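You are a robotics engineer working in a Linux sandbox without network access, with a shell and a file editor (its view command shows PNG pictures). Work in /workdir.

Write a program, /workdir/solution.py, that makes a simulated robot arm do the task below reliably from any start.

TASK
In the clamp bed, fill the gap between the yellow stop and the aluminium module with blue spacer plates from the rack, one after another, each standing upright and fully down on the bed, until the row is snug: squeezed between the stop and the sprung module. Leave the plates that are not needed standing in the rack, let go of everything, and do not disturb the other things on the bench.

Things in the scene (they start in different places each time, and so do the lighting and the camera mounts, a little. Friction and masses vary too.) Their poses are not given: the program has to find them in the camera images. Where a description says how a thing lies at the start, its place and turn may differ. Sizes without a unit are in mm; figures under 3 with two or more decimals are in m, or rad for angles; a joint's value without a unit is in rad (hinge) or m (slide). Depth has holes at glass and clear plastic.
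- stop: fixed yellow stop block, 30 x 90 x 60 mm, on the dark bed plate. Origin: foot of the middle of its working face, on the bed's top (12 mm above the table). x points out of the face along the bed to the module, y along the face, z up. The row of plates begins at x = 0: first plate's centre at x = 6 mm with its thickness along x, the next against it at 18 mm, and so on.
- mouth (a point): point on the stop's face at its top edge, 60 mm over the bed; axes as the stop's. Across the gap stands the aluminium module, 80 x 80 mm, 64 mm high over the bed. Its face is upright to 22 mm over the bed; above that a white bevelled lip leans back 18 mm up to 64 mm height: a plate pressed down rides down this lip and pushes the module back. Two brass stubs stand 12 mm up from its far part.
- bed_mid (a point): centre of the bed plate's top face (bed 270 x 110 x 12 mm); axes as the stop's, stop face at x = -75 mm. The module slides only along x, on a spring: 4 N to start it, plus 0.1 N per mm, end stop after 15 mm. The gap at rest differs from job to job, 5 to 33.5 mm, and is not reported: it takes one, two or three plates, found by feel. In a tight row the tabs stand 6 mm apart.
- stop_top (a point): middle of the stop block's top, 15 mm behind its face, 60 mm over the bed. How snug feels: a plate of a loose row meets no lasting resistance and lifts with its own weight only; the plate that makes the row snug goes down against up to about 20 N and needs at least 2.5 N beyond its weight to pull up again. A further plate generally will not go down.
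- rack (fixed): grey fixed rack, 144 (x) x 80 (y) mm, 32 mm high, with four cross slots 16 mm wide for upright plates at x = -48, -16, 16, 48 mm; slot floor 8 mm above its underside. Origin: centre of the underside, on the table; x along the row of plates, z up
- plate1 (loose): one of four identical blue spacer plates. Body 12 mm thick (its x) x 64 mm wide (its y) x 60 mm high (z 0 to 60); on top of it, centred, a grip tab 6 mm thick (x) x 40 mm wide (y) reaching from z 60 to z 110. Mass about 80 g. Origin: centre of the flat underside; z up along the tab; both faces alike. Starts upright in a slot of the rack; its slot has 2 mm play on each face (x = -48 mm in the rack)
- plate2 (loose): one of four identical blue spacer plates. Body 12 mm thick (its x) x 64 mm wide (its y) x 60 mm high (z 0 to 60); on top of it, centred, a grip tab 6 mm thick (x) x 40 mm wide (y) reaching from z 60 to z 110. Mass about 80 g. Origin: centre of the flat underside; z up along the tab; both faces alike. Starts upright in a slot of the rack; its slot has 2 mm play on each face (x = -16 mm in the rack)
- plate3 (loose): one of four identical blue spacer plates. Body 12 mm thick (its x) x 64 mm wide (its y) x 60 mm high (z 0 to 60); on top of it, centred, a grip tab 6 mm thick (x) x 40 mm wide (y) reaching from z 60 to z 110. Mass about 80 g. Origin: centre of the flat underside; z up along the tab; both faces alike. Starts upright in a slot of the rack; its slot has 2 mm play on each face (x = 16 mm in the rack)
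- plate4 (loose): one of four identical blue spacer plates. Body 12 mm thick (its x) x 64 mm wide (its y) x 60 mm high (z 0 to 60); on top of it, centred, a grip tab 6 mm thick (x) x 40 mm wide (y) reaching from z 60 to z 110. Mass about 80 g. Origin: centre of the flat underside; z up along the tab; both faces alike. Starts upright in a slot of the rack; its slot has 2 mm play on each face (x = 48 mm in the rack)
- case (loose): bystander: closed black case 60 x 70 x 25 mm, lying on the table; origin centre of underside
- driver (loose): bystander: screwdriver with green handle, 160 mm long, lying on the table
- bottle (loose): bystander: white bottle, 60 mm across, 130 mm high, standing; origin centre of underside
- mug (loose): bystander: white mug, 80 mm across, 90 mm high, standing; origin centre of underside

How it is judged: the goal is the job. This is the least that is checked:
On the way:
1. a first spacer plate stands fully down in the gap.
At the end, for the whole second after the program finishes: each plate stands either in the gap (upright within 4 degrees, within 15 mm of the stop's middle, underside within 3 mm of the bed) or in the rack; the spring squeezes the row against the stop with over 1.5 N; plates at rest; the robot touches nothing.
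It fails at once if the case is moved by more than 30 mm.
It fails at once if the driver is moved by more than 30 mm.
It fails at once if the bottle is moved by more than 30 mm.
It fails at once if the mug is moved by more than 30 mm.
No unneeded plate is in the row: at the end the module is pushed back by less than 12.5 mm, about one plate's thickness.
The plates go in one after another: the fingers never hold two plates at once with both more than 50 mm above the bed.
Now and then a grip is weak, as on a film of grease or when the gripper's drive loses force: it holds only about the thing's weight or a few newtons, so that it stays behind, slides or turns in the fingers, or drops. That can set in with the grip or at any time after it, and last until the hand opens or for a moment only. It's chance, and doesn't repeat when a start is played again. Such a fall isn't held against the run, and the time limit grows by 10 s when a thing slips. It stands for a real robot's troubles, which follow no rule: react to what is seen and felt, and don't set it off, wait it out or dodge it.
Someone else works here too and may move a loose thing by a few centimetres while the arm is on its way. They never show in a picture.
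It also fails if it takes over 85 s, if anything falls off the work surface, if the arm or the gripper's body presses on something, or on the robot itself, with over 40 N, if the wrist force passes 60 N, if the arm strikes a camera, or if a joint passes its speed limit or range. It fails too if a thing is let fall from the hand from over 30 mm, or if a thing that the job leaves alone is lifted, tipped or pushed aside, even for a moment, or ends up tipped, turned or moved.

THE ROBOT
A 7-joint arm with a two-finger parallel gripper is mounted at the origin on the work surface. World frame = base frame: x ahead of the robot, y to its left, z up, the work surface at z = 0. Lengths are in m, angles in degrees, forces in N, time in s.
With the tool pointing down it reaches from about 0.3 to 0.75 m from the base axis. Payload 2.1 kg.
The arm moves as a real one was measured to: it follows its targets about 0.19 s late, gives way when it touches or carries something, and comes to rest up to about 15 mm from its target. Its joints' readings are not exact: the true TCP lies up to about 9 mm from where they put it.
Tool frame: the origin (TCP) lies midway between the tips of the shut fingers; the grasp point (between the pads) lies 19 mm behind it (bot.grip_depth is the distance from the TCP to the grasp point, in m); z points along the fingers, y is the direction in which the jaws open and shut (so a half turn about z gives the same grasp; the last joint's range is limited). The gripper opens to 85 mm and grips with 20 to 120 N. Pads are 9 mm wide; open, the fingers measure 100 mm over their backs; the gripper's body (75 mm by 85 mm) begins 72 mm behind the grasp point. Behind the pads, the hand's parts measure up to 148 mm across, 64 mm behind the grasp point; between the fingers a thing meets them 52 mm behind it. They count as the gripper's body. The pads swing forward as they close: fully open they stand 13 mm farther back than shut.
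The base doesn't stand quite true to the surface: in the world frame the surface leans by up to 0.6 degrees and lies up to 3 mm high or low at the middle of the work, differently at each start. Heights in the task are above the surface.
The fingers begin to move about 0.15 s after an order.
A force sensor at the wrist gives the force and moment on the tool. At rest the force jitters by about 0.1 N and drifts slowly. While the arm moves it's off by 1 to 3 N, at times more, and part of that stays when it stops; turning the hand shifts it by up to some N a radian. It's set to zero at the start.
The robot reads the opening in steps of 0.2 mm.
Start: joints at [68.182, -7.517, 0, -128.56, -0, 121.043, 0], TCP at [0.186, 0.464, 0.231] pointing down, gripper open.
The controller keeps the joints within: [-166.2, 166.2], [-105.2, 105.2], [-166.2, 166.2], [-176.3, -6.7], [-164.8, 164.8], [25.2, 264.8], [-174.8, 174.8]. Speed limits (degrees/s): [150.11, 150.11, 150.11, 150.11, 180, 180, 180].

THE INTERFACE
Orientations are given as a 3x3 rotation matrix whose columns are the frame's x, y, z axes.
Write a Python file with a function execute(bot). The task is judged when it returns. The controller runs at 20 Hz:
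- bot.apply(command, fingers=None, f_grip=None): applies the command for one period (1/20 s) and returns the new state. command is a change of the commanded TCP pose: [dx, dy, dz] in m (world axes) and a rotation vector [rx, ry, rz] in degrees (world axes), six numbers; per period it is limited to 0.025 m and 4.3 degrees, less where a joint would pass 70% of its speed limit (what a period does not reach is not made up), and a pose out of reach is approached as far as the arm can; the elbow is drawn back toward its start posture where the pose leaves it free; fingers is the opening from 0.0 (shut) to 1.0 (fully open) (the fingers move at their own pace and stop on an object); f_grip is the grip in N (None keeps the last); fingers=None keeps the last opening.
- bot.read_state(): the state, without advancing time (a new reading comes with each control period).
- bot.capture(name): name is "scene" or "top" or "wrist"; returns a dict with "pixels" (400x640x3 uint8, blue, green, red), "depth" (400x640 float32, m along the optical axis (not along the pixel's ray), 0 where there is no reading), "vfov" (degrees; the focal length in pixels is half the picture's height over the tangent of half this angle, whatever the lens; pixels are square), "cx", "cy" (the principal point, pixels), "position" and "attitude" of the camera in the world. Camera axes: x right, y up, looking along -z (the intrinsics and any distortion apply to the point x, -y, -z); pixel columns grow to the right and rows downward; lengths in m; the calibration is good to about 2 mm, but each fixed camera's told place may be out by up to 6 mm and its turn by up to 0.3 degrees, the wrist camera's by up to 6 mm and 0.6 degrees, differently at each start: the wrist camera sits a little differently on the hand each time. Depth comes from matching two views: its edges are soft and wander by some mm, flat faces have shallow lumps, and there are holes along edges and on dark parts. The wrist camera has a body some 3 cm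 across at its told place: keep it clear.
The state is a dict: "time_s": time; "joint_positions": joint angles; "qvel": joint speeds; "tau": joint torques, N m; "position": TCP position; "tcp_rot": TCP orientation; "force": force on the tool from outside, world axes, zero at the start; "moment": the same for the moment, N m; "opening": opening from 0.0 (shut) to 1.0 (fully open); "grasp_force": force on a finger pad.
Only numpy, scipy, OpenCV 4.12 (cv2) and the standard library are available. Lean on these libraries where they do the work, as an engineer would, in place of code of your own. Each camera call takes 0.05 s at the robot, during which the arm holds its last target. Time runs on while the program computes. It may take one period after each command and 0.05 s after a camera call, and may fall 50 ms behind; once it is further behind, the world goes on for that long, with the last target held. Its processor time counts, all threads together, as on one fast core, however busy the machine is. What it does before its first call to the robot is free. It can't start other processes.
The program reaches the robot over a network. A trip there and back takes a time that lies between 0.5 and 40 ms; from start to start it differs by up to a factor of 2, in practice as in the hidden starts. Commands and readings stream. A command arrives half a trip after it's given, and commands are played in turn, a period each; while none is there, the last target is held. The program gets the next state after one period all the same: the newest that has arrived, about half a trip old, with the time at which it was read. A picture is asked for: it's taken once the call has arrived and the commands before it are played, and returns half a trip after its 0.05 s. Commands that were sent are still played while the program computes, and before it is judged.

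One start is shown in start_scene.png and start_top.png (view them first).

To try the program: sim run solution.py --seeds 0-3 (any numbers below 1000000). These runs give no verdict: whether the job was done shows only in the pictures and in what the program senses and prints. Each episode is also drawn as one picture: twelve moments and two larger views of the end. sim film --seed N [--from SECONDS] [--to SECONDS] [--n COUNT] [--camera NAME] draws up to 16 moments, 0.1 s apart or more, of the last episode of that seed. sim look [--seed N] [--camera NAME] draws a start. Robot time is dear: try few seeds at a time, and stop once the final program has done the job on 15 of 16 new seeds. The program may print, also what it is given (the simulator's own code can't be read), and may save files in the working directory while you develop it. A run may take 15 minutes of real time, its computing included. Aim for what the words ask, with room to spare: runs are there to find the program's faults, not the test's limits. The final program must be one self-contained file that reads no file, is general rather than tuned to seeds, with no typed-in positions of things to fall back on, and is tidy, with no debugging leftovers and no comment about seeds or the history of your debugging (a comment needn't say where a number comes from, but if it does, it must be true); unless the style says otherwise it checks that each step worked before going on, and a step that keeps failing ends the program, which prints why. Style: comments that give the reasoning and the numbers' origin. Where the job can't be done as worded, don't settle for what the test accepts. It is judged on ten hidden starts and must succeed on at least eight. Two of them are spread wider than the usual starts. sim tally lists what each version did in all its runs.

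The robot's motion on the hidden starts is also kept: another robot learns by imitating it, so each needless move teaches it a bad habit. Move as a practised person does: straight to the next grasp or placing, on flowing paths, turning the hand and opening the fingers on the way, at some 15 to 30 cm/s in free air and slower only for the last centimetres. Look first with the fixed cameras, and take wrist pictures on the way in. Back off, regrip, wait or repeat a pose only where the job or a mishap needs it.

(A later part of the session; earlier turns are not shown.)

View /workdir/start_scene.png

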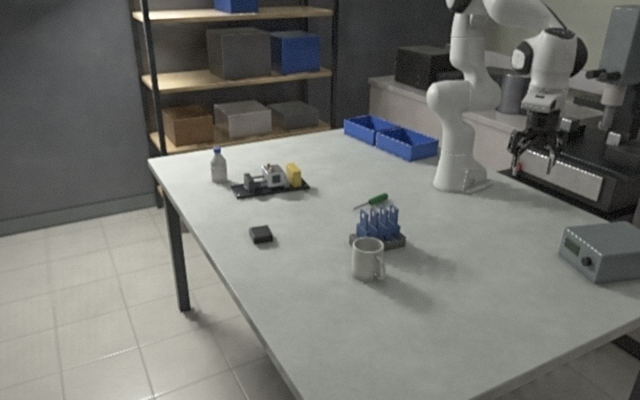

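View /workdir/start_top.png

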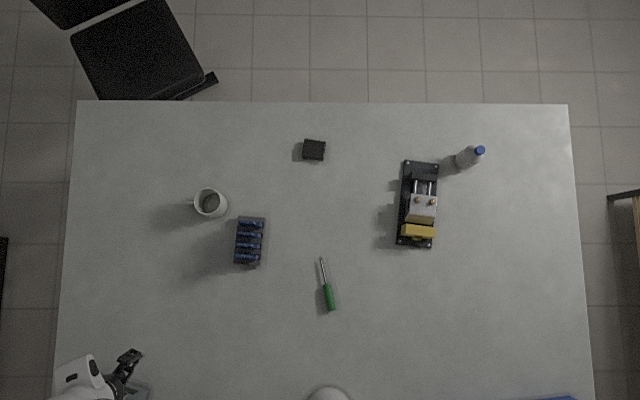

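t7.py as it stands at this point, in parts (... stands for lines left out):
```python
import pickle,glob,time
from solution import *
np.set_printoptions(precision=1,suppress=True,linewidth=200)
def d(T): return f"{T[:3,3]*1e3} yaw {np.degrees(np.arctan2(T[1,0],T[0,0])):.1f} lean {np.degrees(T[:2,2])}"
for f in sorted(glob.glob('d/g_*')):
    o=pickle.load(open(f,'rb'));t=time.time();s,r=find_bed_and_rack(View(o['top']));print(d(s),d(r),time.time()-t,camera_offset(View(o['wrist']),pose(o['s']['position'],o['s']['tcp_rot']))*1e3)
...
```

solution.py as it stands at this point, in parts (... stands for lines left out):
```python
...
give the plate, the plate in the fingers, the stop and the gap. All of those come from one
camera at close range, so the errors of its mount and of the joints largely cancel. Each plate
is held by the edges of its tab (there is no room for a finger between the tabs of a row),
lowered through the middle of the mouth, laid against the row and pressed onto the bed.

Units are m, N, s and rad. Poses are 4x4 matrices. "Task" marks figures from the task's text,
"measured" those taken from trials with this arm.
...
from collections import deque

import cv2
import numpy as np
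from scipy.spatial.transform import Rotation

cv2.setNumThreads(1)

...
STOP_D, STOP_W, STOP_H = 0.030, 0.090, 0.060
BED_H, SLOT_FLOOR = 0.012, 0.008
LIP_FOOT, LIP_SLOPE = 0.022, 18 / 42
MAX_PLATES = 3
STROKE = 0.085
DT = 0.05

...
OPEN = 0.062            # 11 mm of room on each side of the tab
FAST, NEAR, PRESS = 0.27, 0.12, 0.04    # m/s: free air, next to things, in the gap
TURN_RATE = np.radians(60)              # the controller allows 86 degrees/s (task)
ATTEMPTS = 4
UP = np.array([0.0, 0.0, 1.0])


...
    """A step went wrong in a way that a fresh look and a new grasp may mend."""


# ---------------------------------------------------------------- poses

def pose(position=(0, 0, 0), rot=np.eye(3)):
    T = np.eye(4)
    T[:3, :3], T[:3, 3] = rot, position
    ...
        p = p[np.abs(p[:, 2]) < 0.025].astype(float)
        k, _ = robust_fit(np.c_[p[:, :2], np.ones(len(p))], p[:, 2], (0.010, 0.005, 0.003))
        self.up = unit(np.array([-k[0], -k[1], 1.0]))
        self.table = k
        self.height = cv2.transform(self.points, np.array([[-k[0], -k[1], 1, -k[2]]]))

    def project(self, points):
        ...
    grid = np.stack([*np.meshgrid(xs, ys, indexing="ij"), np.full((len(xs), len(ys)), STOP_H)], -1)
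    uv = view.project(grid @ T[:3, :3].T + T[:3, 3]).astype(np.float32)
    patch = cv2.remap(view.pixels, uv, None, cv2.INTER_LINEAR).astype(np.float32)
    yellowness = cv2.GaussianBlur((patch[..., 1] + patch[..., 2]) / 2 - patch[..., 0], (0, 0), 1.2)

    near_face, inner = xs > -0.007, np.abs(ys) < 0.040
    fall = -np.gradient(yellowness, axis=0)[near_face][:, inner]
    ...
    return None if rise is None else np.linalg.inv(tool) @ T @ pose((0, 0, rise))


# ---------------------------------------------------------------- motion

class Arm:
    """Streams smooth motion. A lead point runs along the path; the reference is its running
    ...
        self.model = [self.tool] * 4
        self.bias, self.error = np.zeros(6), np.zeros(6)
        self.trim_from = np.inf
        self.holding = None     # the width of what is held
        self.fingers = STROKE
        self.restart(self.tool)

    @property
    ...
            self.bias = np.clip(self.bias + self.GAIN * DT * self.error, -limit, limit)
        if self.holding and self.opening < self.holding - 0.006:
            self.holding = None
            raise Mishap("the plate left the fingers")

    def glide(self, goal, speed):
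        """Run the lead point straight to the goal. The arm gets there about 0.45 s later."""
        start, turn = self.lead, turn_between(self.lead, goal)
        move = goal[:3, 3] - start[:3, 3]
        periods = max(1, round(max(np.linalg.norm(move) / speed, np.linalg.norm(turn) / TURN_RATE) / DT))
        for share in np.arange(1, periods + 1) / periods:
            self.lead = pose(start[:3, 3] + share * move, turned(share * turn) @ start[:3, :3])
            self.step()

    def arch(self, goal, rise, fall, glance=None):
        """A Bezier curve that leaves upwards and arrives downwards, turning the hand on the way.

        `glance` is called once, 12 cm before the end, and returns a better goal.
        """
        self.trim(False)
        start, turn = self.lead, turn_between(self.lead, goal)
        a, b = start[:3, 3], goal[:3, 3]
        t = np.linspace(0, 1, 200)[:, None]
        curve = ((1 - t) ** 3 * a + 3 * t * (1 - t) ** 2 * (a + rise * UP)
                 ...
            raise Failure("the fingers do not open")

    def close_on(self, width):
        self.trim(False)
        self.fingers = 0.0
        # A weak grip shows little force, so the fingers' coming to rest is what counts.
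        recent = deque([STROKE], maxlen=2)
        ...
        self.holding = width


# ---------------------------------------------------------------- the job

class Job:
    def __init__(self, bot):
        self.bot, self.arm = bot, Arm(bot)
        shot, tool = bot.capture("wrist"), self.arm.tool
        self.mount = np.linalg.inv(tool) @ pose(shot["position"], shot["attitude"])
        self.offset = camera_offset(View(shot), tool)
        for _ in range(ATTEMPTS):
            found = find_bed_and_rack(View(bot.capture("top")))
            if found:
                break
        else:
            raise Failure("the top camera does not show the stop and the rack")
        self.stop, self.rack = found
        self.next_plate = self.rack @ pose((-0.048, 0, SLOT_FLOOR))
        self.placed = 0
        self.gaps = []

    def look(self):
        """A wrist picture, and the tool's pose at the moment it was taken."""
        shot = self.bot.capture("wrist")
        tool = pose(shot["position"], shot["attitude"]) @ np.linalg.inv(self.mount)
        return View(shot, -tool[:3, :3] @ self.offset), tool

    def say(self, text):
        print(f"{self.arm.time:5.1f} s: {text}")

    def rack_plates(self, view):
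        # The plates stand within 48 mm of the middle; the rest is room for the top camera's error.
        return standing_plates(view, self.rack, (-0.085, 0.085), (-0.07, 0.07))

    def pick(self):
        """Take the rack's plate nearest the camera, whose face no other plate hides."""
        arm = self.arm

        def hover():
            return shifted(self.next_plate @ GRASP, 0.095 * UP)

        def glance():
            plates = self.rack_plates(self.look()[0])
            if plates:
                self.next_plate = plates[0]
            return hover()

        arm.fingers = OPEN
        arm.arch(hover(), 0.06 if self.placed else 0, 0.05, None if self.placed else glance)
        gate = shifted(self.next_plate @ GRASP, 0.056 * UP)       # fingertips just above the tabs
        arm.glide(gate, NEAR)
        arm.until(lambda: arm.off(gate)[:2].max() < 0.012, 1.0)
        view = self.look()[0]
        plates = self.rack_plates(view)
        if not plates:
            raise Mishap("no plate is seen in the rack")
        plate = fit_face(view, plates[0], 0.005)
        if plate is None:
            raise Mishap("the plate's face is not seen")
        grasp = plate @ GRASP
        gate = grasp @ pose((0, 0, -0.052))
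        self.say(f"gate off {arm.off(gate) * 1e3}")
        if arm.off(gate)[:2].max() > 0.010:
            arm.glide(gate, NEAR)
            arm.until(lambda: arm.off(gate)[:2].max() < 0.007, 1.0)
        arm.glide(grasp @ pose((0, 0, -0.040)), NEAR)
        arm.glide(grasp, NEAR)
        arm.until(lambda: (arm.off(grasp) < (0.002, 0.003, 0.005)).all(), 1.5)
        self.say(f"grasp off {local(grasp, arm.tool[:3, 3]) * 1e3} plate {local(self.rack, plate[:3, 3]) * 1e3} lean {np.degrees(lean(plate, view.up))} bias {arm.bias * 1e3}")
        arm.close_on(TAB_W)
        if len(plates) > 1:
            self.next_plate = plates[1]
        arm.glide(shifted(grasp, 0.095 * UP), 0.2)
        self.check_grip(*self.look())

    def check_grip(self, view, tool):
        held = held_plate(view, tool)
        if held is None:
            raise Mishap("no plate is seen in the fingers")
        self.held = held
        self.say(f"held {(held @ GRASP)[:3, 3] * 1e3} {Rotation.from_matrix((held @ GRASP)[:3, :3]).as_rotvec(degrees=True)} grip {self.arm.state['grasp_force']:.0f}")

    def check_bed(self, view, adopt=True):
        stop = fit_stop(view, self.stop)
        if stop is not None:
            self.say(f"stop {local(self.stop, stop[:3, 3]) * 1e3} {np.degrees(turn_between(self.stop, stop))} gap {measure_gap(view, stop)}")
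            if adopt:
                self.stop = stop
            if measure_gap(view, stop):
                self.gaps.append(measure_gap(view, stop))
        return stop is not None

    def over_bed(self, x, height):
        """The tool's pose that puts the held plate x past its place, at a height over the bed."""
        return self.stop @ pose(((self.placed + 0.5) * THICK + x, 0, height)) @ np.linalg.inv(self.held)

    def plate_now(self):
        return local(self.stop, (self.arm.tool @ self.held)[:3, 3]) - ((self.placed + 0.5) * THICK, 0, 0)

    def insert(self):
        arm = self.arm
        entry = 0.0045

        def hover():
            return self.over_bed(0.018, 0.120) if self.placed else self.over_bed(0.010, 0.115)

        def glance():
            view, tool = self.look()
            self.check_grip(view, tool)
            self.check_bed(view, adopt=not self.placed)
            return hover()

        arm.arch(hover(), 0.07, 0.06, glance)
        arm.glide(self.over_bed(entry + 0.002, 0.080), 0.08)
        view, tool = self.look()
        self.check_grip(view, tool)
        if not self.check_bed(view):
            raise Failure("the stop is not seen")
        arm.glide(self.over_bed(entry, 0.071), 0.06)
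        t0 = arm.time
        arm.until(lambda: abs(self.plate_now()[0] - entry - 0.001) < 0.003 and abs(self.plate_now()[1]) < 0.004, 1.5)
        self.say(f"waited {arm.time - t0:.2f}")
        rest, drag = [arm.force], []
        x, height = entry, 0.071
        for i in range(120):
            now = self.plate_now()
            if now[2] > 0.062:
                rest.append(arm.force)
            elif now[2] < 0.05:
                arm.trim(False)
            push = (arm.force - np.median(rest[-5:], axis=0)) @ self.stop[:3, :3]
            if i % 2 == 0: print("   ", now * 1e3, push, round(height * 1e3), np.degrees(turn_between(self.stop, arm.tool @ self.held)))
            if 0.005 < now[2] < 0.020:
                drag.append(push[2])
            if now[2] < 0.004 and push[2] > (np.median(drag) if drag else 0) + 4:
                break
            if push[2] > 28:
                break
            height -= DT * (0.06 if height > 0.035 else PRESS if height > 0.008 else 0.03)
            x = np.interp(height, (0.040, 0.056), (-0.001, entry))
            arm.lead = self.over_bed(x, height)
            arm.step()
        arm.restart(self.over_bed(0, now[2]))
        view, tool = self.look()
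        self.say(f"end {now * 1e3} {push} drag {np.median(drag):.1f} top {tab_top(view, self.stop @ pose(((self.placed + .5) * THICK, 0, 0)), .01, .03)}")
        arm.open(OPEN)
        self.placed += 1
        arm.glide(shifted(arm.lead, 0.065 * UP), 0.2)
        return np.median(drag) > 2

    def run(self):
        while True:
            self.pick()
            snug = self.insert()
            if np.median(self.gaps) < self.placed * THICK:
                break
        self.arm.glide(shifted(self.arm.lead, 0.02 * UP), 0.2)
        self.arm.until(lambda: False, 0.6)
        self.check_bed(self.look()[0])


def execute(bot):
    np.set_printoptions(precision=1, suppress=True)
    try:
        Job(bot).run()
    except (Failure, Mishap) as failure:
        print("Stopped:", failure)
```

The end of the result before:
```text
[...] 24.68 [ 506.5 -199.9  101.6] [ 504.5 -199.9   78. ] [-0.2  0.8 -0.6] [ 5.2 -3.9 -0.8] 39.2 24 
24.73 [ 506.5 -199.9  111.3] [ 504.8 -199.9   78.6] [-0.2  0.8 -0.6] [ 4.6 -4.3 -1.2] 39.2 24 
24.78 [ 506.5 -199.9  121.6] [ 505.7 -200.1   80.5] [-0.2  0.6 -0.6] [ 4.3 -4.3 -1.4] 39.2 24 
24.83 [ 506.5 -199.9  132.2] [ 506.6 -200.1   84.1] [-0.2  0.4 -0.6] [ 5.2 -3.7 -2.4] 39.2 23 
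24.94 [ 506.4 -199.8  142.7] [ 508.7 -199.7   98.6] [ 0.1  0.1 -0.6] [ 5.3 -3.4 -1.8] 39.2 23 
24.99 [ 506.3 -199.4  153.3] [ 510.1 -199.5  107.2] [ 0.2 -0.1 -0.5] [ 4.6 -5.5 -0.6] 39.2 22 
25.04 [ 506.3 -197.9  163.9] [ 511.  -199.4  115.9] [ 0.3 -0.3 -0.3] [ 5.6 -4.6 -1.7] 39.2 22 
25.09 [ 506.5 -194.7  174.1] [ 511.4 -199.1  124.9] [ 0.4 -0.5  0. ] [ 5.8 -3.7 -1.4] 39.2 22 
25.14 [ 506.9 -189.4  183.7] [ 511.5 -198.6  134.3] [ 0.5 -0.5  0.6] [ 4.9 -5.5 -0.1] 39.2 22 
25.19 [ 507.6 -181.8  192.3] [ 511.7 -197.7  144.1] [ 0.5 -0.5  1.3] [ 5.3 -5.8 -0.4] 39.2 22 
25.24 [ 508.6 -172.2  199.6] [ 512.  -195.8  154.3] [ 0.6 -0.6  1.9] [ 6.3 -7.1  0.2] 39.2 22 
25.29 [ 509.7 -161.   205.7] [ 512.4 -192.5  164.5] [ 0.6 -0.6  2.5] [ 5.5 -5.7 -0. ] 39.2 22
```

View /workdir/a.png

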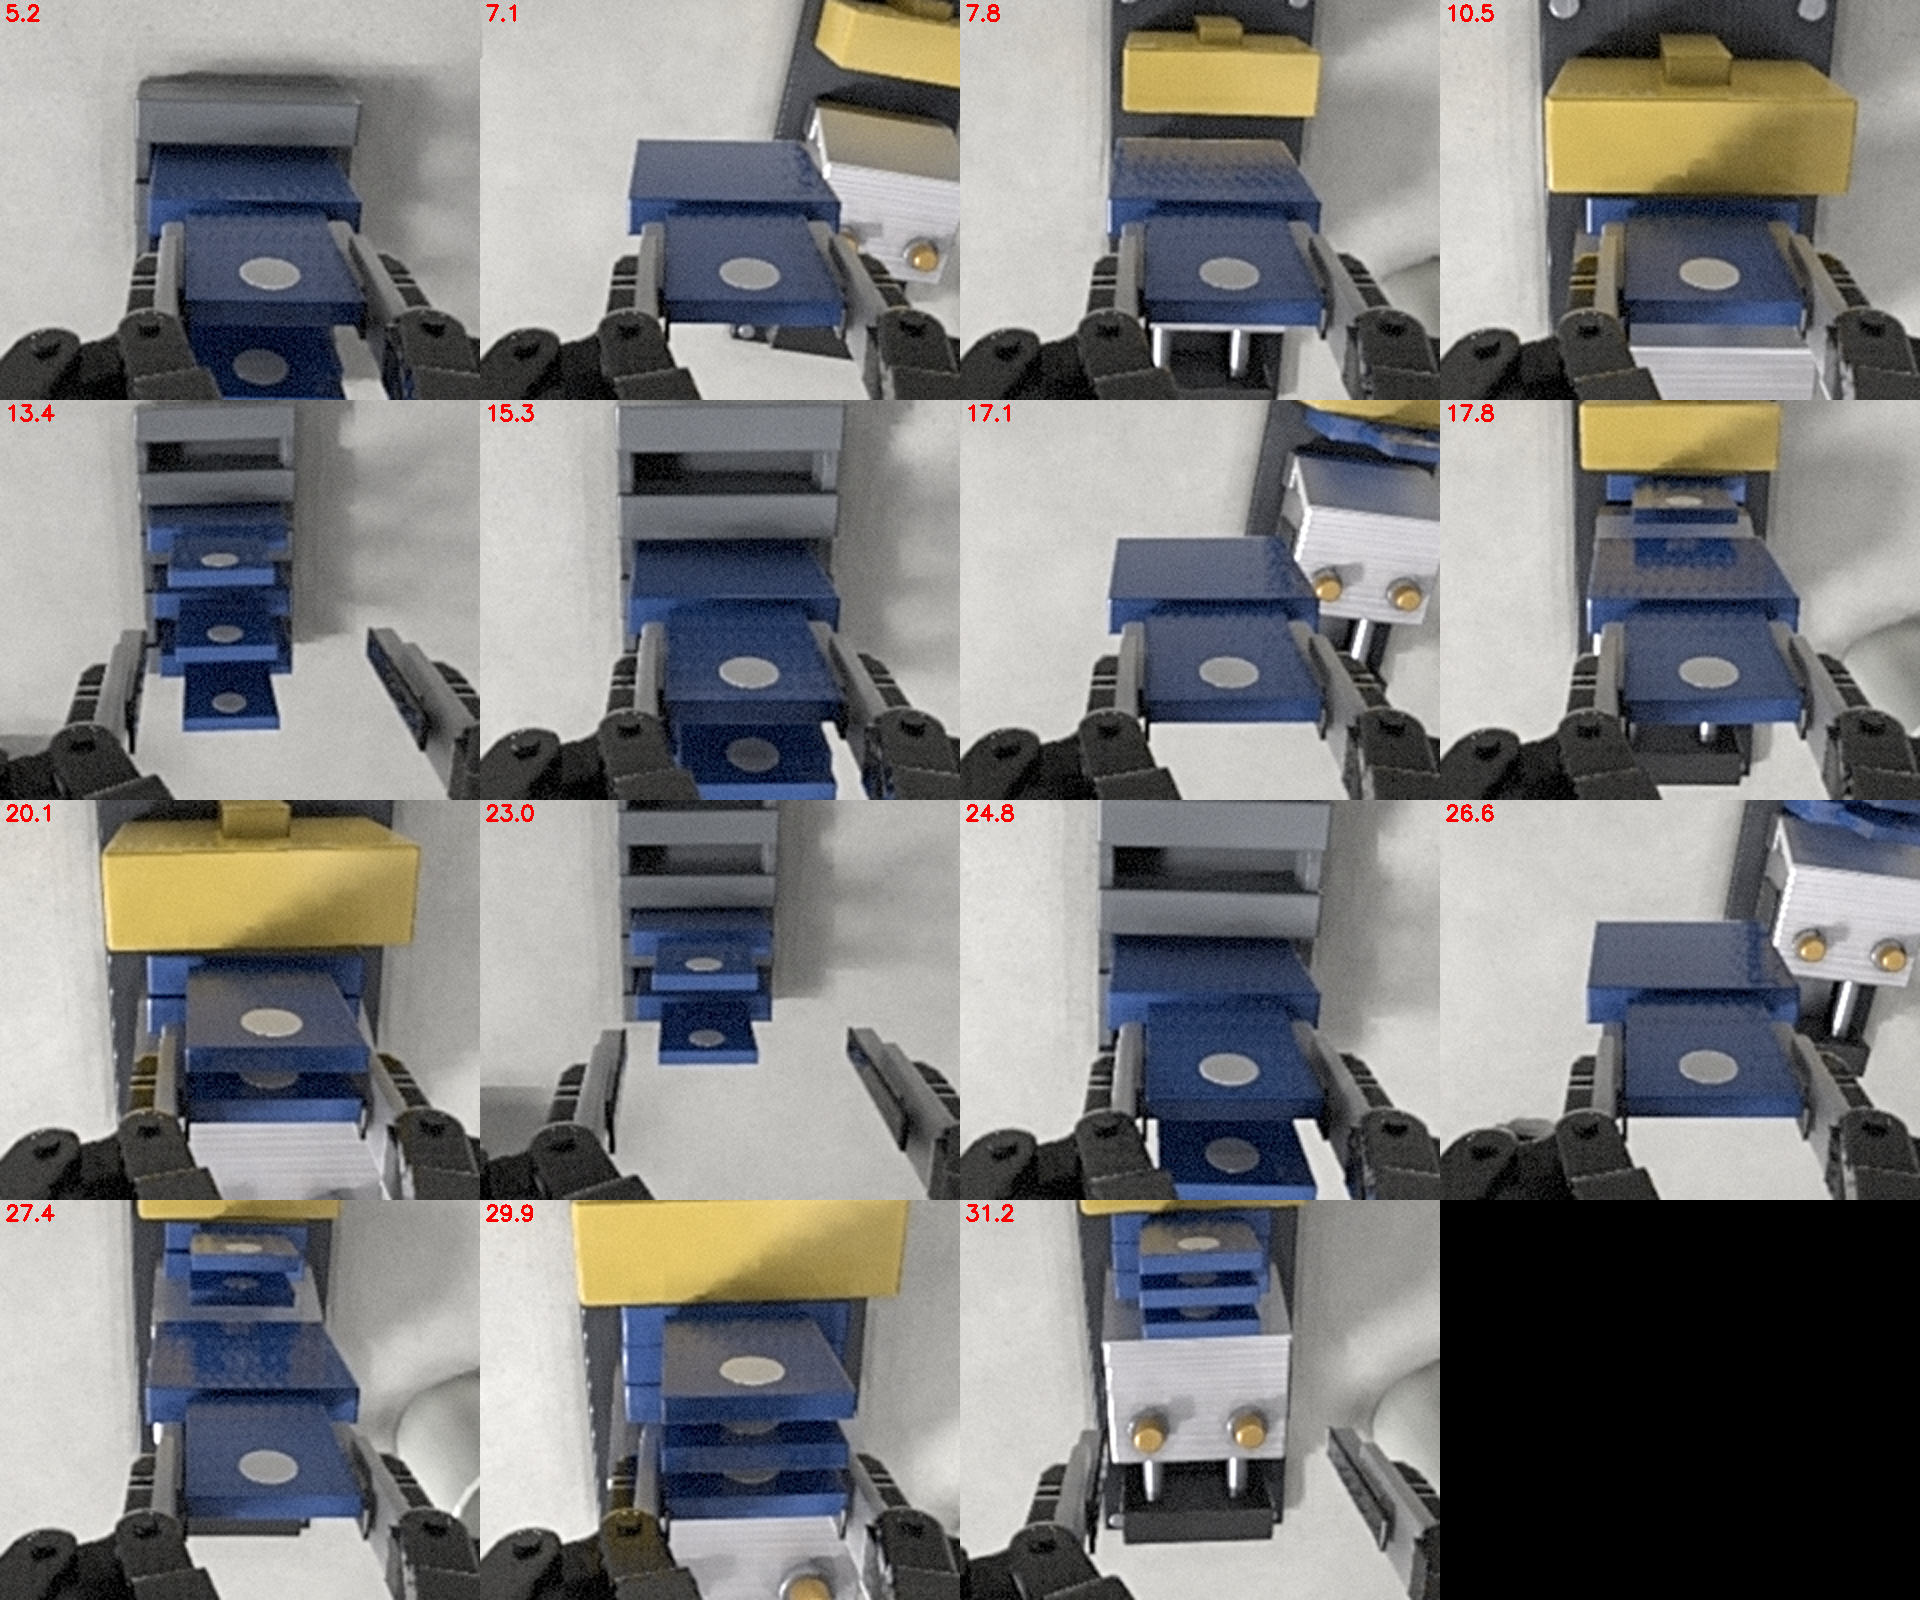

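```bash
cd /workdir; cp solution.py v2.py; python3 - <<'E'
s=open('solution.py').read()
def rep(a,b):
    global s
    assert s.count(a)==1,a
    s=s.replace(a,b)
rep("import numpy as np\n","import numpy as np\nfrom scipy.optimize import least_squares\n")
rep("MAX_PLATES = 3\n","SLOT_PITCH, PLATES, MOST_NEEDED = 0.032, 4, 3\n")
rep('''lowered through the middle of the mouth, laid against the row and pressed onto the bed.
''','''lowered through the middle of the mouth, laid against the row and pressed onto the bed. The row
is snug when the plate was felt to push the module back and the measured gap agrees; where the
two disagree, a short pull decides. A plate that slips away is looked for and taken up again.
''')
rep('''ATTEMPTS = 4
''','''# The mouth is at least 21 mm wide at the height of the shoulders (5 mm of gap and 16 mm of
# lip), so a 12 mm plate passes through its middle about 5 mm clear of the row.
ENTRY = 0.005
ATTEMPTS = 4
''')
rep('''

# ---------------------------------------------------------------- poses''','''

class Bump(Mishap):
    """The hand, or the plate in it, came down on something."""


# ---------------------------------------------------------------- poses''')
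rep('''    yellowness = cv2.GaussianBlur((patch[..., 1] + patch[..., 2]) / 2 - patch[..., 0], (0, 0), 1.2)
''','''    # Cut off at zero, so that a blue plate beyond the edge counts the same as the dark bed.
    yellowness = np.maximum((patch[..., 1] + patch[..., 2]) / 2 - patch[..., 0], 0)
    yellowness = cv2.GaussianBlur(yellowness, (0, 0), 1.2)
''')
rep('''        self.table = k
''','''        self.table = k      # z = k[0] x + k[1] y + k[2]
''')
rep('''# ---------------------------------------------------------------- motion
''','''def plate_distance(q):
    """Signed distance from points in a plate's frame to its surface."""
    def box(half, middle):
        d = np.abs(q - (0, 0, middle)) - half
        return np.linalg.norm(np.maximum(d, 0), axis=1) + np.minimum(d.max(1), 0)
    return np.minimum(box((THICK / 2, BODY_W / 2, BODY_H / 2), BODY_H / 2),
                      box((TAB_T / 2, TAB_W / 2, PLATE_H / 2), PLATE_H / 2))


def fit_solid(view, points, guess):
    """Fit the whole plate, in any attitude, to points. Returns a score up to 1, and the pose."""
    points = points[::len(points) // 250 + 1].astype(float)
    middle = pose((0, 0, PLATE_H / 2))

    def moved(k):       # in mm and degrees, which the solver finds evenly scaled
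        return guess @ middle @ pose(k[:3] / 1000, turned(np.radians(k[3:]))) @ np.linalg.inv(middle)

    fit = least_squares(lambda k: np.r_[plate_distance(local(moved(k), points)) * 1000, 0.05 * k],
                        np.full(6, 0.5), loss="soft_l1", f_scale=1.0, diff_step=1e-3, max_nfev=14)
    T = moved(fit.x)
    # A wrong fit puts part of the plate where the camera sees through to something behind.
    core = np.stack(np.meshgrid(0, np.linspace(-0.029, 0.029, 9), np.linspace(0.003, 0.107, 14)), -1)
    core = core.reshape(-1, 3)
    core = core[plate_distance(core) < -0.002] @ T[:3, :3].T + T[:3, 3]
    u, v = np.clip(view.project(core).round(), 0, np.subtract(view.height.shape[::-1], 1)).astype(int).T
    behind = local(view.camera, core)[:, 2] - local(view.camera, view.points[v, u])[:, 2] > 0.001
    buried = core[:, 2] < np.c_[core[:, :2], np.ones(len(core))] @ view.table
    return np.mean(np.abs(fit.fun[:-6]) < 2) - 2 * np.mean(behind | buried), T


def find_loose_plate(view, mask):
    """The pose of the plate that best explains one blob of the mask, or None."""
    fits = []
    for blob in view.blobs(mask, 150, bridge=7):
        p = view.points[blob].astype(float)
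        centre = p.mean(0)
        normal, short, long = np.linalg.eigh(np.cov(p.T))[1].T
        # Nothing but a plate is 38 to 130 mm long: the bottle's cap is less, the bins are more.
        if not 0.038 < np.ptp(np.percentile(p @ long, [1, 99])) < 0.13:
            continue
        away = normal * np.sign(normal @ (centre - view.camera[:3, 3]))
        for z in (long, -long, short, -short):
            T = pose(centre, axes(away, z))
            low, high = np.percentile(local(T, p), [1, 99], axis=0)
            # Part of it may be hidden, so try each end of the blob as an end of the plate.
            for foot in {round(low[2], 2), round(high[2] - PLATE_H, 2)}:
                fits.append(fit_solid(view, p, T @ pose((0.004, (low[1] + high[1]) / 2, foot))))
    score, T = max(fits, key=lambda fit: fit[0], default=(0, None))
    return T if score > 0.6 else None


# ---------------------------------------------------------------- reach and room

# The Franka arm's modified Denavit-Hartenberg table (a, d, alpha); the last d runs to the TCP.
LINKS = ((0, 0.333, 0), (0, 0, -90), (0, 0.316, 90), (0.0825, 0, 90), (-0.0825, 0.384, -90),
         (0, 0, 90), (0.088, 0, 90))
JOINT_LIMITS = np.radians([(-166, 166), (-105, 105), (-166, 166), (-176, -7), (-164, 164),
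                           (25, 264), (-174, 174)])     # task


def joint_frames(q):
    T, frames = np.eye(4), []
    for angle, (a, d, alpha) in zip(q, LINKS):
        ca, sa = np.cos(np.radians(alpha)), np.sin(np.radians(alpha))
        c, s = np.cos(angle), np.sin(angle)
        T = T @ np.array([[c, -s, 0, a], [s * ca, c * ca, -sa, -sa * d],
                          [s * sa, c * sa, ca, ca * d], [0, 0, 0, 1]])
        frames.append(T)
    return np.array(frames)


def follow(q, flange_to_tool, goals):
    """The joints after moving straight through the goals, or None if that would bring the arm
    within 8 degrees of a joint limit or near to full stretch."""
    for goal in goals:
        for left in (8, 7, 6, 5, 4, 3, 2, 1, 1):
            frames = joint_frames(q)
            tool, z = frames[-1] @ flange_to_tool, frames[:, :3, 2]
            jacobian = np.hstack([np.cross(z, tool[:3, 3] - frames[:, :3, 3]), z]).T
            error = np.r_[goal[:3, 3] - tool[:3, 3], turn_between(tool, goal)]
            q = q + np.linalg.pinv(jacobian) @ error / left
            room = min((q - JOINT_LIMITS[:, 0]).min(), (JOINT_LIMITS[:, 1] - q).min())
            if room < np.radians(8) or q[3] > np.radians(-45):
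                return None
    return q


def hand_hits(tool, opening, obstacles):
    """How many points the hand sweeps through as it comes down onto a pose.

    The boxes are the task's sizes with a few mm to spare: fingers, links, body, camera, wrist.
    """
    half = opening / 2
    boxes = (((-0.009, 0.009), (half - 0.002, half + 0.011), (-0.065, -0.008)),
             ((-0.009, 0.009), (-half - 0.011, 0.002 - half), (-0.065, -0.008)),
             ((-0.023, 0.023), (-0.078, 0.078), (-0.135, -0.062)),
             ((-0.044, 0.044), (-0.048, 0.048), (-0.200, -0.086)),
             ((-0.110, -0.040), (-0.020, 0.050), (-0.205, -0.140)),
             ((-0.090, 0.090), (-0.090, 0.090), (-0.360, -0.190)))
    q = np.vstack([local(shifted(tool, lift * UP), obstacles) for lift in (0, 0.015, 0.04, 0.08)])
    return sum(within(q, *box).sum() for box in boxes)


# ---------------------------------------------------------------- motion
''')
rep("; the last d runs to the TCP.",".")
rep('''        self.holding = None     # the width of what is held
''','''        self.holding = None     # the width of what is held
        self.guard = None       # the vertical force that counts as a bump
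''')
rep('''            raise Mishap("the plate left the fingers")
''','''            raise Mishap("the plate left the fingers")
        if self.guard is not None and self.force[2] > self.guard:
            self.halt()
            raise Bump("came down on something")

    def halt(self):
        """Stop where the arm is heading, but go no lower than it is now."""
        T = self.command.copy()
        T[:3, 3] -= self.bias[:3]
        T[2, 3] = max(T[2, 3], self.state["position"][2])
        self.restart(pose(T[:3, 3], turned(-self.bias[3:]) @ T[:3, :3]))
        self.guard = None
        self.trim(False)

    def watch(self, rise=7.0):
        """Raise a Bump when the force rises this much; motion alone gives up to 3 N (task)."""
        self.guard = self.force[2] + rise
''')
rep('''        self.trim(False)
        self.fingers = 0.0
''','''        self.trim(False)
        self.guard, self.fingers = None, 0.0
''')
s=s[:s.index("# ---------------------------------------------------------------- the job")]+'''# ---------------------------------------------------------------- the job

class Job:
    def __init__(self, bot):
        self.bot, self.arm = bot, Arm(bot)
        shot, tool = bot.capture("wrist"), self.arm.tool
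        self.mount = np.linalg.inv(tool) @ pose(shot["position"], shot["attitude"])
        self.offset = camera_offset(View(shot), tool)
        self.flange_to_tool = np.linalg.inv(joint_frames(self.joints)[-1]) @ tool
        for _ in range(ATTEMPTS):
            found = find_bed_and_rack(View(bot.capture("top")))
            if found:
                break
        else:
            raise Failure("the top camera does not show the stop and the rack")
        self.stop, self.rack = found
        self.slot = self.rack @ pose((-1.5 * SLOT_PITCH, 0, SLOT_FLOOR))    # of the plate in use
        self.held = np.linalg.inv(GRASP)    # the plate in the tool's frame
        self.placed = 0
        self.gaps = []                      # readings of the gap at rest

    @property
    def joints(self):
        return np.radians(self.arm.state["joint_positions"])

    def look(self):
        """A wrist picture, and the tool's pose at the moment it was taken."""
        shot = self.bot.capture("wrist")
        tool = pose(shot["position"], shot["attitude"]) @ np.linalg.inv(self.mount)
        return View(shot, -tool[:3, :3] @ self.offset), tool

    def say(self, text):
        print(f"{self.arm.time:5.1f} s: {text}")

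    # ---- taking a plate

    def rack_plate(self, view):
        """The rack's plate nearest the camera, whose face no other plate hides, or None."""
        # The plates stand within 48 mm of the middle; the rest is room for the top camera's error.
        plates = standing_plates(view, self.rack, (-0.085, 0.085), (-0.07, 0.07))
        return plates[0] if plates else None

    def take_from_rack(self):
        def hover():
            return shifted(self.slot @ GRASP, 0.095 * UP)

        def glance():
            plate = self.rack_plate(self.look()[0])
            if plate is not None:
                self.slot = plate
            return hover()

        def locate(view):
            plate = self.rack_plate(view)
            if plate is not None:
                self.slot = plate
                return fit_face(view, plate, 0.005)

        self.arm.fingers = OPEN
        if self.placed:
            self.arm.arch(hover(), 0.06, 0.05)
        else:
            self.arm.arch(hover(), 0.0, 0.05, glance)
        self.grasp_tab(self.slot, locate)
        self.lift()

    def grasp_tab(self, plate, locate, shift=0.0):
        """From above the plate, go down its axis, correct by one picture and grip its tab."""
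        arm = self.arm
        gate = plate @ GRASP @ pose((0, 0, -0.056))     # fingertips 18 mm above the tab
        arm.glide(gate, NEAR)
        arm.until(lambda: arm.off(gate)[:2].max() < 0.015, 1.0)
        plate = locate(self.look()[0])
        if plate is None:
            raise Mishap("the plate is not seen where it was")
        grasp = plate @ pose((shift, 0, 0)) @ GRASP
        gate = grasp @ pose((0, 0, -0.054))
        arm.watch()
        if np.abs(local(gate, arm.lead[:3, 3])[:2]).max() > 0.007:
            # Too far off to mend on the way down: a finger would land on the tab.
            arm.glide(gate, NEAR)
            arm.until(lambda: arm.off(gate)[:2].max() < 0.006, 1.0)
        arm.glide(grasp @ pose((0, 0, -0.042)), NEAR)
        arm.glide(grasp, NEAR)
        # The fingers take 0.3 s to reach the tab, in which the arm covers its last 5 mm.
        arm.until(lambda: (arm.off(grasp) < (0.002, 0.003, 0.005)).all(), 1.5)
        if arm.off(grasp)[0] > 0.004:
            raise Mishap("the hand did not get to the tab")
        arm.close_on(TAB_W)
        self.held = np.linalg.inv(arm.tool) @ plate

    def lift(self):
        """Draw the plate out along its axis. One that stays behind is set back for a new grip."""
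        arm = self.arm
        grasp, before = arm.lead, self.held
        arm.glide(grasp @ pose((0, 0, -0.095)), 0.2)
        self.check_grip(*self.look())
        slid = self.held[2, 3] - before[2, 3]
        self.say(f"DBG lift slid {slid * 1e3:.1f}")
        if slid > 0.005:
            arm.halt()
            arm.watch()
            try:
                arm.glide(grasp, NEAR)
                arm.until(lambda: arm.off(grasp)[2] < 0.005, 1.0)
            except Bump:
                pass    # it is standing on something, which is all that is needed
            arm.guard = None
            arm.open(OPEN)
            raise Mishap("the plate slid in the fingers")

    def check_grip(self, view, tool):
        """Follow the plate if it slides or turns in the fingers. Its loss shows in the opening."""
        held = held_plate(view, tool)
        if held is not None:
            self.held = held
        self.say(f"DBG held {held is not None} {(self.held @ GRASP)[:3, 3] * 1e3} {Rotation.from_matrix((self.held @ GRASP)[:3, :3]).as_rotvec(degrees=True)} grip {self.arm.state['grasp_force']:.0f}")

    # ---- putting it in the row

    def place(self, index=None, stop=None):
        """The pose of a plate of the row; by default of the one that comes next."""
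        index = self.placed if index is None else index
        return (self.stop if stop is None else stop) @ pose(((index + 0.5) * THICK, 0, 0))

    def over_bed(self, x, height):
        """The tool's pose that puts the held plate x past its place, at a height over the bed."""
        return self.place() @ pose((x, 0, height)) @ np.linalg.inv(self.held)

    def plate_now(self):
        """Where the held plate's underside is, from its place."""
        return local(self.place(), (self.arm.tool @ self.held)[:3, 3])

    def check_bed(self, adopt):
        """Look at the grip, the stop and the gap. False if the stop is not seen."""
        view, tool = self.look()
        self.check_grip(view, tool)
        stop = fit_stop(view, self.stop)
        if stop is None:
            return False
        gap = measure_gap(view, stop)
        self.say(f"DBG stop {local(self.stop, stop[:3, 3]) * 1e3} {np.degrees(turn_between(self.stop, stop))} gap {gap}")
        if adopt:
            self.stop = stop
        if gap is not None:
            self.gaps.append(gap)
        return True

    def carry(self):
        """Bring the plate over the mouth."""
        def hover():
            # The arm arrives up to 10 mm off (measured), so it aims well beyond the row's tabs.
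            return self.over_bed(0.018, 0.120) if self.placed else self.over_bed(0.010, 0.115)

        def glance():
            # From here the plate does not yet hide the module. A picture at speed puts the stop
            # up to 8 mm off (measured), which only improves on the top camera.
            self.check_bed(adopt=not self.placed)
            return hover()

        self.arm.arch(hover(), 0.07, 0.06, glance)

    def enter(self):
        """Lower the plate through the mouth. Returns the force on the hand in free air."""
        arm = self.arm
        for _ in range(ATTEMPTS):
            try:
                arm.watch()
                arm.glide(self.over_bed(ENTRY + 0.002, 0.080), 0.08)
                if not any(self.check_bed(adopt=True) for _ in range(ATTEMPTS)):
                    raise Failure("the wrist camera does not show the stop")
                arm.glide(self.over_bed(ENTRY, 0.071), 0.06)
                arm.until(lambda: (np.abs(self.plate_now()[:2] - (ENTRY, 0)) < (0.0035, 0.008)).all(), 1.5)
                free = deque([arm.force[2]], maxlen=7)
                height = 0.071
                while self.plate_now()[2] > 0.052 and height > 0.02:
                    if self.plate_now()[2] > 0.063:
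                        free.append(arm.force[2])
                    height = self.sink(height)
                self.say(f"DBG entered {self.plate_now() * 1e3}")
                arm.guard = None
                return np.median(free)
            except Bump:
                self.say("the plate met something above the gap; lifting it to aim again")
                clear = max(self.plate_now()[2], 0.07) + 0.02
                arm.glide(self.over_bed(self.plate_now()[0], clear), NEAR)
                arm.glide(self.over_bed(ENTRY + 0.006, clear), NEAR)
                arm.until(lambda: self.plate_now()[2] > clear - 0.006, 1.0)
                arm.trim(True)
        raise Failure("the plate does not find the mouth")

    def sink(self, height):
        """One period of the way down; returns the lead point's new height.

        Once below the shoulders the plate is laid against the row, with 1 mm of overlap that
        the arm's give turns into about 1 N. It is there before it meets the lip, at 38 mm.
        """
        height -= DT * (0.06 if height > 0.035 else PRESS if height > 0.008 else 0.03)
        self.arm.lead = self.over_bed(np.interp(height, (0.040, 0.056), (-0.001, ENTRY)), height)
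        self.arm.step()
        return height

    def press(self, free):
        """Press the plate onto the bed. Returns the largest lasting resistance on the way."""
        arm = self.arm
        arm.trim(False)
        drag = []
        for _ in range(ATTEMPTS):
            height = local(self.place(), (arm.lead @ self.held)[:3, 3])[2]
            # The arm gives about 1 mm per N (measured), so the lead point has to go below the
            # bed, and farther still if the plate slides up in the fingers.
            while height > -0.075:
                now, push = self.plate_now()[2], arm.force[2] - free
                if now > 0.005:
                    drag.append(push)
                elif push > max(np.median(drag[-5:] or [0]), 0) + 4:
                    break
                if push > 30:       # half again what a snug plate needs (task)
                    break
                height = self.sink(height)
            arm.restart(self.over_bed(0, self.plate_now()[2]))     # takes the load off
            # Only the tab's height tells the bed from a plate that has slid up in the fingers.
            view = self.look()[0]
            stop = fit_stop(view, self.stop)
            standing = self.place(stop=stop) @ pose((self.plate_now()[0] / 2, 0, 0))
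            rise = tab_top(view, standing, 0.010, 0.055)
            self.say(f"DBG pressed {self.plate_now() * 1e3} push {push:.1f} rise {rise} drag {np.array(drag)}")
            if rise is None or rise < 0.002:
                lasting = [np.median(drag[i:i + 5]) for i in range(len(drag) - 4)]
                return max(lasting, default=0.0)
            self.held = self.held @ pose((0, 0, rise - self.plate_now()[2]))
        arm.open(OPEN)
        raise Mishap(f"the plate stays {rise * 1e3:.0f} mm above the bed")

    def pull_is_resisted(self, free):
        """The task's own test of a snug row: pull the plate up a little, then seat it again."""
        arm = self.arm
        start, pulls = self.plate_now()[2], []
        for height in np.arange(0, 0.035, 0.025 * DT):
            arm.lead = self.over_bed(0.001, start + height)
            arm.step()
            if self.plate_now()[2] > start + 0.001:
                pulls.append(free - arm.force[2])
            if len(pulls) >= 6:
                break
        self.say(f"DBG pulls {np.array(pulls)}")
        self.press(free)
        return not pulls or np.median(pulls) > 1.5      # between none and the task's 2.5 N

    def seat(self, free):
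        """Press the plate home, judge the row, let go and check. True if the row is snug."""
        arm = self.arm
        resistance = self.press(free)
        snug = resistance > 2.5     # measured: under 1 N in a loose row, over 4.5 N in a snug one
        gap = np.median(self.gaps) if self.gaps else np.nan
        if np.isnan(gap) or snug != (gap < (self.placed + 1) * THICK):
            snug = self.pull_is_resisted(free)
        arm.open(OPEN)
        clear = shifted(arm.lead, 0.080 * UP)
        arm.glide(clear, 0.2)
        if snug:
            arm.until(lambda: arm.off(clear)[2] < 0.012, 1.0)
        view = self.look()[0]
        stop = fit_stop(view, self.stop)
        rise = tab_top(view, self.place(stop=stop), 0.010, 0.055)
        self.say(f"DBG after {rise} gap {None if stop is None else measure_gap(view, stop)}")
        if stop is not None and (rise is None or abs(rise) > 0.003):
            raise Mishap("the plate does not stand in its place")
        self.say(f"plate {self.placed + 1} is down against {resistance:.1f} N in a gap of "
                 f"{gap * 1e3:.1f} mm: the row is {'snug' if snug else 'loose'}")
        return snug

    # ---- after a mishap

    def loose_mask(self, view, tool):
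        """The pixels clear of the hand, and those of them that may show the plate in use."""
        hand = local(tool, view.points)[..., 2] < 0.004
        # Depth at the hand's outline runs down to the table, so the outline goes too.
        clear = cv2.dilate(hand.astype(np.uint8), np.ones((9, 9), np.uint8)) == 0
        row = within(local(self.stop, view.points), (-0.004, self.placed * THICK - 0.001),
                     (-0.05, 0.05), (0, PLATE_H + 0.004))
        waiting = (PLATES - 1 - self.placed) * SLOT_PITCH
        rack = within(local(self.slot, view.points), (SLOT_PITCH - 0.012, waiting + 0.02),
                      (-0.044, 0.044), (0, PLATE_H + 0.005))
        return clear, clear & view.blue & (view.height > 0.002) & ~row & ~rack

    def facing(self, plate):
        """Both faces are alike: name them so that the hand turns least on its way to the bed."""
        return plate if plate[:3, 0] @ self.stop[:3, 0] > 0 else plate @ pose(rot=turned(np.pi * UP))

    def search(self):
        """Find the plate in use. Returns its pose, the view and the other things' points."""
        arm = self.arm
        arm.halt()
        arm.holding, arm.fingers = None, OPEN
        attitude = (self.stop @ GRASP)[:3, :3]
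        here = arm.tool[:3, 3] * (1, 1, 0)
        arm.glide(shifted(arm.lead, max(0.19 - arm.lead[2, 3], 0) * UP), 0.2)
        # A low look shows a plate that stands below the hand. The high ones cover the bench;
        # they lie a little outward, because the hand hides what is beyond it.
        ahead = 0.07 * self.stop[:3, 0]
        spots = [(here, 0.20)] + [(p * (1, 1, 0) + ahead, 0.30) for p in
                                  (here, self.rack[:3, 3], self.stop[:3, 3])]
        for spot, height in spots:
            spot = spot * min(1, 0.64 / np.linalg.norm(spot))       # well within reach
            goal = pose(spot + height * UP, attitude if height > 0.25 else arm.lead[:3, :3])
            arm.glide(goal, FAST)
            arm.until(lambda: np.abs(arm.state["qvel"]).max() < 4 and arm.off(goal).max() < 0.02, 1.2)
            view, tool = self.look()
            clear, mask = self.loose_mask(view, tool)
            plate = find_loose_plate(view, mask)
            self.say(f"DBG search {None if plate is None else (plate[:3, 3] * 1e3, plate[:3, 2] * 100, plate[:3, 0] * 100)}")
            if plate is not None and (height > 0.25 or lean(plate) < np.radians(30)):
                things = view.points[::2, ::2][(clear & (view.height > 0.005))[::2, ::2]]
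                things = things[np.linalg.norm((things - plate[:3, 3])[:, :2], axis=1) < 0.45]
                return plate, view, things[plate_distance(local(plate, things)) > 0.005]
        raise Failure("the plate is nowhere to be seen")

    def relocate(self, plate):
        """A fresh close fit of a plate near a known pose, as a function of the view."""
        def locate(view):
            p = view.points[self.loose_mask(view, view.camera @ np.linalg.inv(self.mount))[1]]
            p = p[plate_distance(local(plate, p)) < 0.012]
            if len(p) < 150:
                return None
            score, T = fit_solid(view, p, plate)
            self.say(f"DBG relocate {score:.2f} {local(plate, T[:3, 3]) * 1e3} {np.degrees(turn_between(plate, T))}")
            return T if score > 0.5 else None
        return locate

    def plan_righting(self, plate, view, things):
        """Choose how to grip a lying plate and where to stand it up.

        The plate has to turn by 90 degrees. The hand shares that out: it comes in slanted from
        the tab's end and sets down slanted the other way. Returns the grip (the tool in the
        plate's frame), its width, and the plate's pose when standing.
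        """
        flat = abs(plate[2, 0]) > abs(plate[2, 1])      # else it lies on a narrow side
        down = -np.sign(plate[2, 1 - flat]) * np.eye(3)[1 - flat]
        # Grip width, place along the plate, and how far the TCP goes past that place: the pads'
        # swing at that width (13 mm at full opening, task) and some depth of grip.
        holds = (((BODY_W, 0.045, 0.0075), (TAB_W, 0.085, 0.0035), (BODY_W, 0.018, 0.0075)) if flat
                 else ((THICK, 0.048, 0.005),))
        grips = []
        for rank, (width, along, past) in enumerate(holds):
            for slant in np.radians((45, 58, 70, 33)):
                z = np.sin(slant) * down - np.cos(slant) * UP
                for side in (1, -1):
                    grip = pose(along * UP + past * z, axes(side * down, z))
                    tool = plate @ grip
                    if tool[2, 2] < -0.5 and hand_hits(tool, width + 0.018, things) <= 3:
                        cost = (rank + 2 * abs(slant - np.pi / 4)
                                + 0.3 * np.linalg.norm(turn_between(self.arm.lead, tool)))
                        grips.append((cost, grip, width))

        # Free spots on the table, in the easy part of the arm's reach, nearest first.
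        middle = (plate @ (0, 0, PLATE_H / 2, 1))[:2]
        offsets = np.stack(np.meshgrid(*[np.arange(-0.21, 0.22, 0.03)] * 2), -1).reshape(-1, 2)
        spots = [xy for xy in middle + offsets[np.argsort(np.linalg.norm(offsets, axis=1))]
                 if 0.42 < np.linalg.norm(xy) < 0.60
                 and (np.linalg.norm(things[:, :2] - xy, axis=1) < 0.075).sum() <= 3][:6]
        for _, grip, width in sorted(grips, key=lambda g: g[0]):
            tool = plate @ grip
            q = follow(self.joints, self.flange_to_tool, [shifted(tool, 0.09 * UP), tool])
            for xy in spots if q is not None else ():
                foot = np.r_[xy, view.table @ np.r_[xy, 1]]
                stands = [pose(foot, axes(turned(yaw * UP) @ self.stop[:3, 0], view.up))
                          for yaw in np.radians(np.arange(0, 360, 30))]
                stands.sort(key=lambda T: np.linalg.norm(turn_between(tool, T @ grip))
                            + np.linalg.norm(turn_between(T @ grip, self.facing(T) @ GRASP)))
                for stand in stands:
                    path = [shifted(stand @ grip, 0.08 * UP), stand @ grip,
                            shifted(self.facing(stand) @ GRASP, 0.09 * UP)]
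                    if (hand_hits(stand @ grip, width + 0.018, things) <= 3
                            and follow(q, self.flange_to_tool, path) is not None):
                        return grip, width, stand
        raise Failure("the hand has no safe way to the fallen plate")

    def stand_up(self, plate, view, things):
        """Stand a lying plate on the table, where its tab can be gripped. Returns its pose."""
        arm = self.arm
        grip, width, stand = self.plan_righting(plate, view, things)
        self.say(f"DBG plan {grip} {width} {stand}")
        arm.fingers = width + 0.018
        gate = shifted(plate @ grip, 0.045 * UP)
        arm.arch(shifted(gate, 0.06 * UP), 0.0, 0.06)
        arm.glide(gate, NEAR)
        arm.until(lambda: arm.off(gate).max() < 0.004, 1.2)
        plate = self.relocate(plate)(self.look()[0])
        if plate is None:
            raise Mishap("the fallen plate is not seen where it was")
        tool = plate @ grip
        arm.watch(5.0)
        try:
            arm.glide(shifted(tool, 0.025 * UP), 0.08)
            arm.glide(tool, PRESS)
            arm.until(lambda: arm.off(tool).max() < 0.0015, 1.2)
        except Bump:
            if arm.off(tool).max() > 0.006:     # nearer than that it is only the table
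                raise
        self.say(f"DBG at lying {local(tool, arm.tool[:3, 3]) * 1e3}")
        arm.close_on(width)
        down = stand @ np.linalg.inv(plate) @ arm.tool
        arm.glide(shifted(arm.lead, 0.07 * UP), 0.2)
        arm.arch(shifted(down, 0.07 * UP), 0.10, 0.10)
        arm.glide(shifted(down, 0.02 * UP), NEAR)
        arm.until(lambda: arm.off(down).max() < 0.025, 1.0)
        arm.watch(2.5)
        try:
            arm.glide(shifted(down, -0.02 * UP), 0.03)
            arm.until(lambda: False, 0.5)
            raise Failure("the table is not felt under the plate")
        except Bump:
            self.say(f"DBG set down {local(down, arm.tool[:3, 3]) * 1e3} {np.degrees(turn_between(down, arm.tool))}")
            arm.open(width + 0.018)
        arm.glide(arm.lead @ pose((0, 0, -0.05)), NEAR)
        arm.glide(shifted(arm.lead, (0.17 - arm.lead[2, 3]) * UP), 0.2)
        arm.fingers = OPEN
        return stand

    def take_again(self):
        """Find the plate in use and grip its tab. True if it is already in its place in the gap."""
        plate, view, things = self.search()
        if lean(plate) > np.radians(45):
            plate = self.stand_up(plate, view, things)
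        plate = self.facing(plate)
        x, y, z = local(self.place(), plate[:3, 3])
        in_gap = abs(x) < 0.025 and abs(y) < 0.05 and z < 0.06
        self.arm.arch(plate @ GRASP @ pose((0, 0, -0.075)), 0.0, 0.02)
        # Beside the row the pads keep 2 mm farther from the neighbour's tab.
        self.grasp_tab(plate, self.relocate(plate), 0.002 if in_gap and self.placed else 0.0)
        if in_gap and abs(y) < 0.015 and z < 0.045 and lean(plate) < np.radians(10):
            return True
        self.lift()
        return False

    # ---- the whole

    def add_plate(self):
        """Put one more plate in the row, whatever befalls it. True if that makes the row snug."""
        for attempt in range(ATTEMPTS):
            try:
                free = self.arm.force[2]
                if attempt and self.take_again():
                    return self.seat(free)
                if not attempt:
                    self.take_from_rack()
                self.carry()
                return self.seat(self.enter())
            except Mishap as mishap:
                self.say(mishap)
        raise Failure(f"plate {self.placed + 1} failed {ATTEMPTS} times")

    def run(self):
        while not self.add_plate():
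            self.placed += 1
            self.slot = self.slot @ pose((SLOT_PITCH, 0, 0))
            if self.placed == MOST_NEEDED:
                raise Failure("the row feels loose with three plates, though none needs more")


def execute(bot):
    np.set_printoptions(precision=1, suppress=True, linewidth=200)
    try:
        Job(bot).run()
    except Failure as failure:
        print("Stopped:", failure)
'''
open('solution.py','w').write(s)
E
cat > t8.py <<'E'
import pickle,glob,time,sys
from solution import *
np.set_printoptions(precision=1,suppress=True,linewidth=200)
def d(T): return None if T is None else f"{T[:3,3]*1e3} yaw {np.degrees(np.arctan2(T[1,0],T[0,0])):.1f} lean {np.degrees(T[:2,2])}"
log,caps=pickle.load(open('d/r_216060742.pkl','rb'))
stop,rack=find_bed_and_rack(View(caps[1][1]))
s=caps[0][2];F=np.linalg.inv(joint_frames(np.radians(s['joint_positions']))[-1])@pose(s['position'],s['tcp_rot']);print(F*1e3)
print(max(np.linalg.norm((joint_frames(np.radians(s['joint_positions']))[-1]@F)[:3,3]-s['position']) for _,_,s in log))
for n,c,s in caps[2:]:
    v=View(c);T=fit_stop(v,stop)
    if T is not None and s['position'][1]>.1: print(round(s['time_s'],1),d(T),measure_gap(v,T))
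    if 22<s['time_s']<24:
        ps=standing_plates(v,rack,(-.085,.085),(-.07,.07));m=v.blue&(local(ps[0],v.points)[...,0]<.015)&(v.height>.002)&(v.height<.125)
        t=time.time();print(d(find_loose_plate(v,m)),d(ps[0]),time.time()-t)
E
OMP_NUM_THREADS=1 python3 t8.py
```

```text
[[1000.    -0.    -0.    -0. ]
 [  -0.  1000.    -0.    -0. ]
 [   0.     0.  1000.   298.4]
 [   0.     0.     0.  1000. ]]
7.899375304297577e-16
7.1 [502.5 250.8  20. ] yaw -18.3 lean [-0.5  0.2] 0.03096523150034933
7.8 [506.6 257.   20.3] yaw -18.5 lean [-0.5  0.1] None
10.5 [505.7 258.1  19.9] yaw -18.3 lean [-0.5  0.2] None
17.1 [503.6 249.7  19.6] yaw -18.6 lean [-0.6  0.2] 0.0304872724774118
17.8 [507.5 255.9  20.1] yaw -18.8 lean [-0.5  0.1] None
20.1 [505.7 257.4  19.8] yaw -18.5 lean [-0.5  0.2] None
[ 505.4 -198.8   14.1] yaw 11.2 lean [-0.8  1. ] [ 505.2 -199.3   14.3] yaw 10.2 lean [-0.6  0.6] 0.441281795501709
26.6 [503.  248.9  19.5] yaw -18.6 lean [-0.6  0.3] 0.031124661766846713
27.4 [507.2 255.5  20.3] yaw -19.4 lean [-0.5  0.2] 0.03084376540653149
29.9 [504.9 257.6  20. ] yaw -18.3 lean [-0.5  0.3] 0.03616425971517028
31.2 [505.3 256.5  20.6] yaw -18.5 lean [-0.4  0.3] 0.03595680896832672
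```

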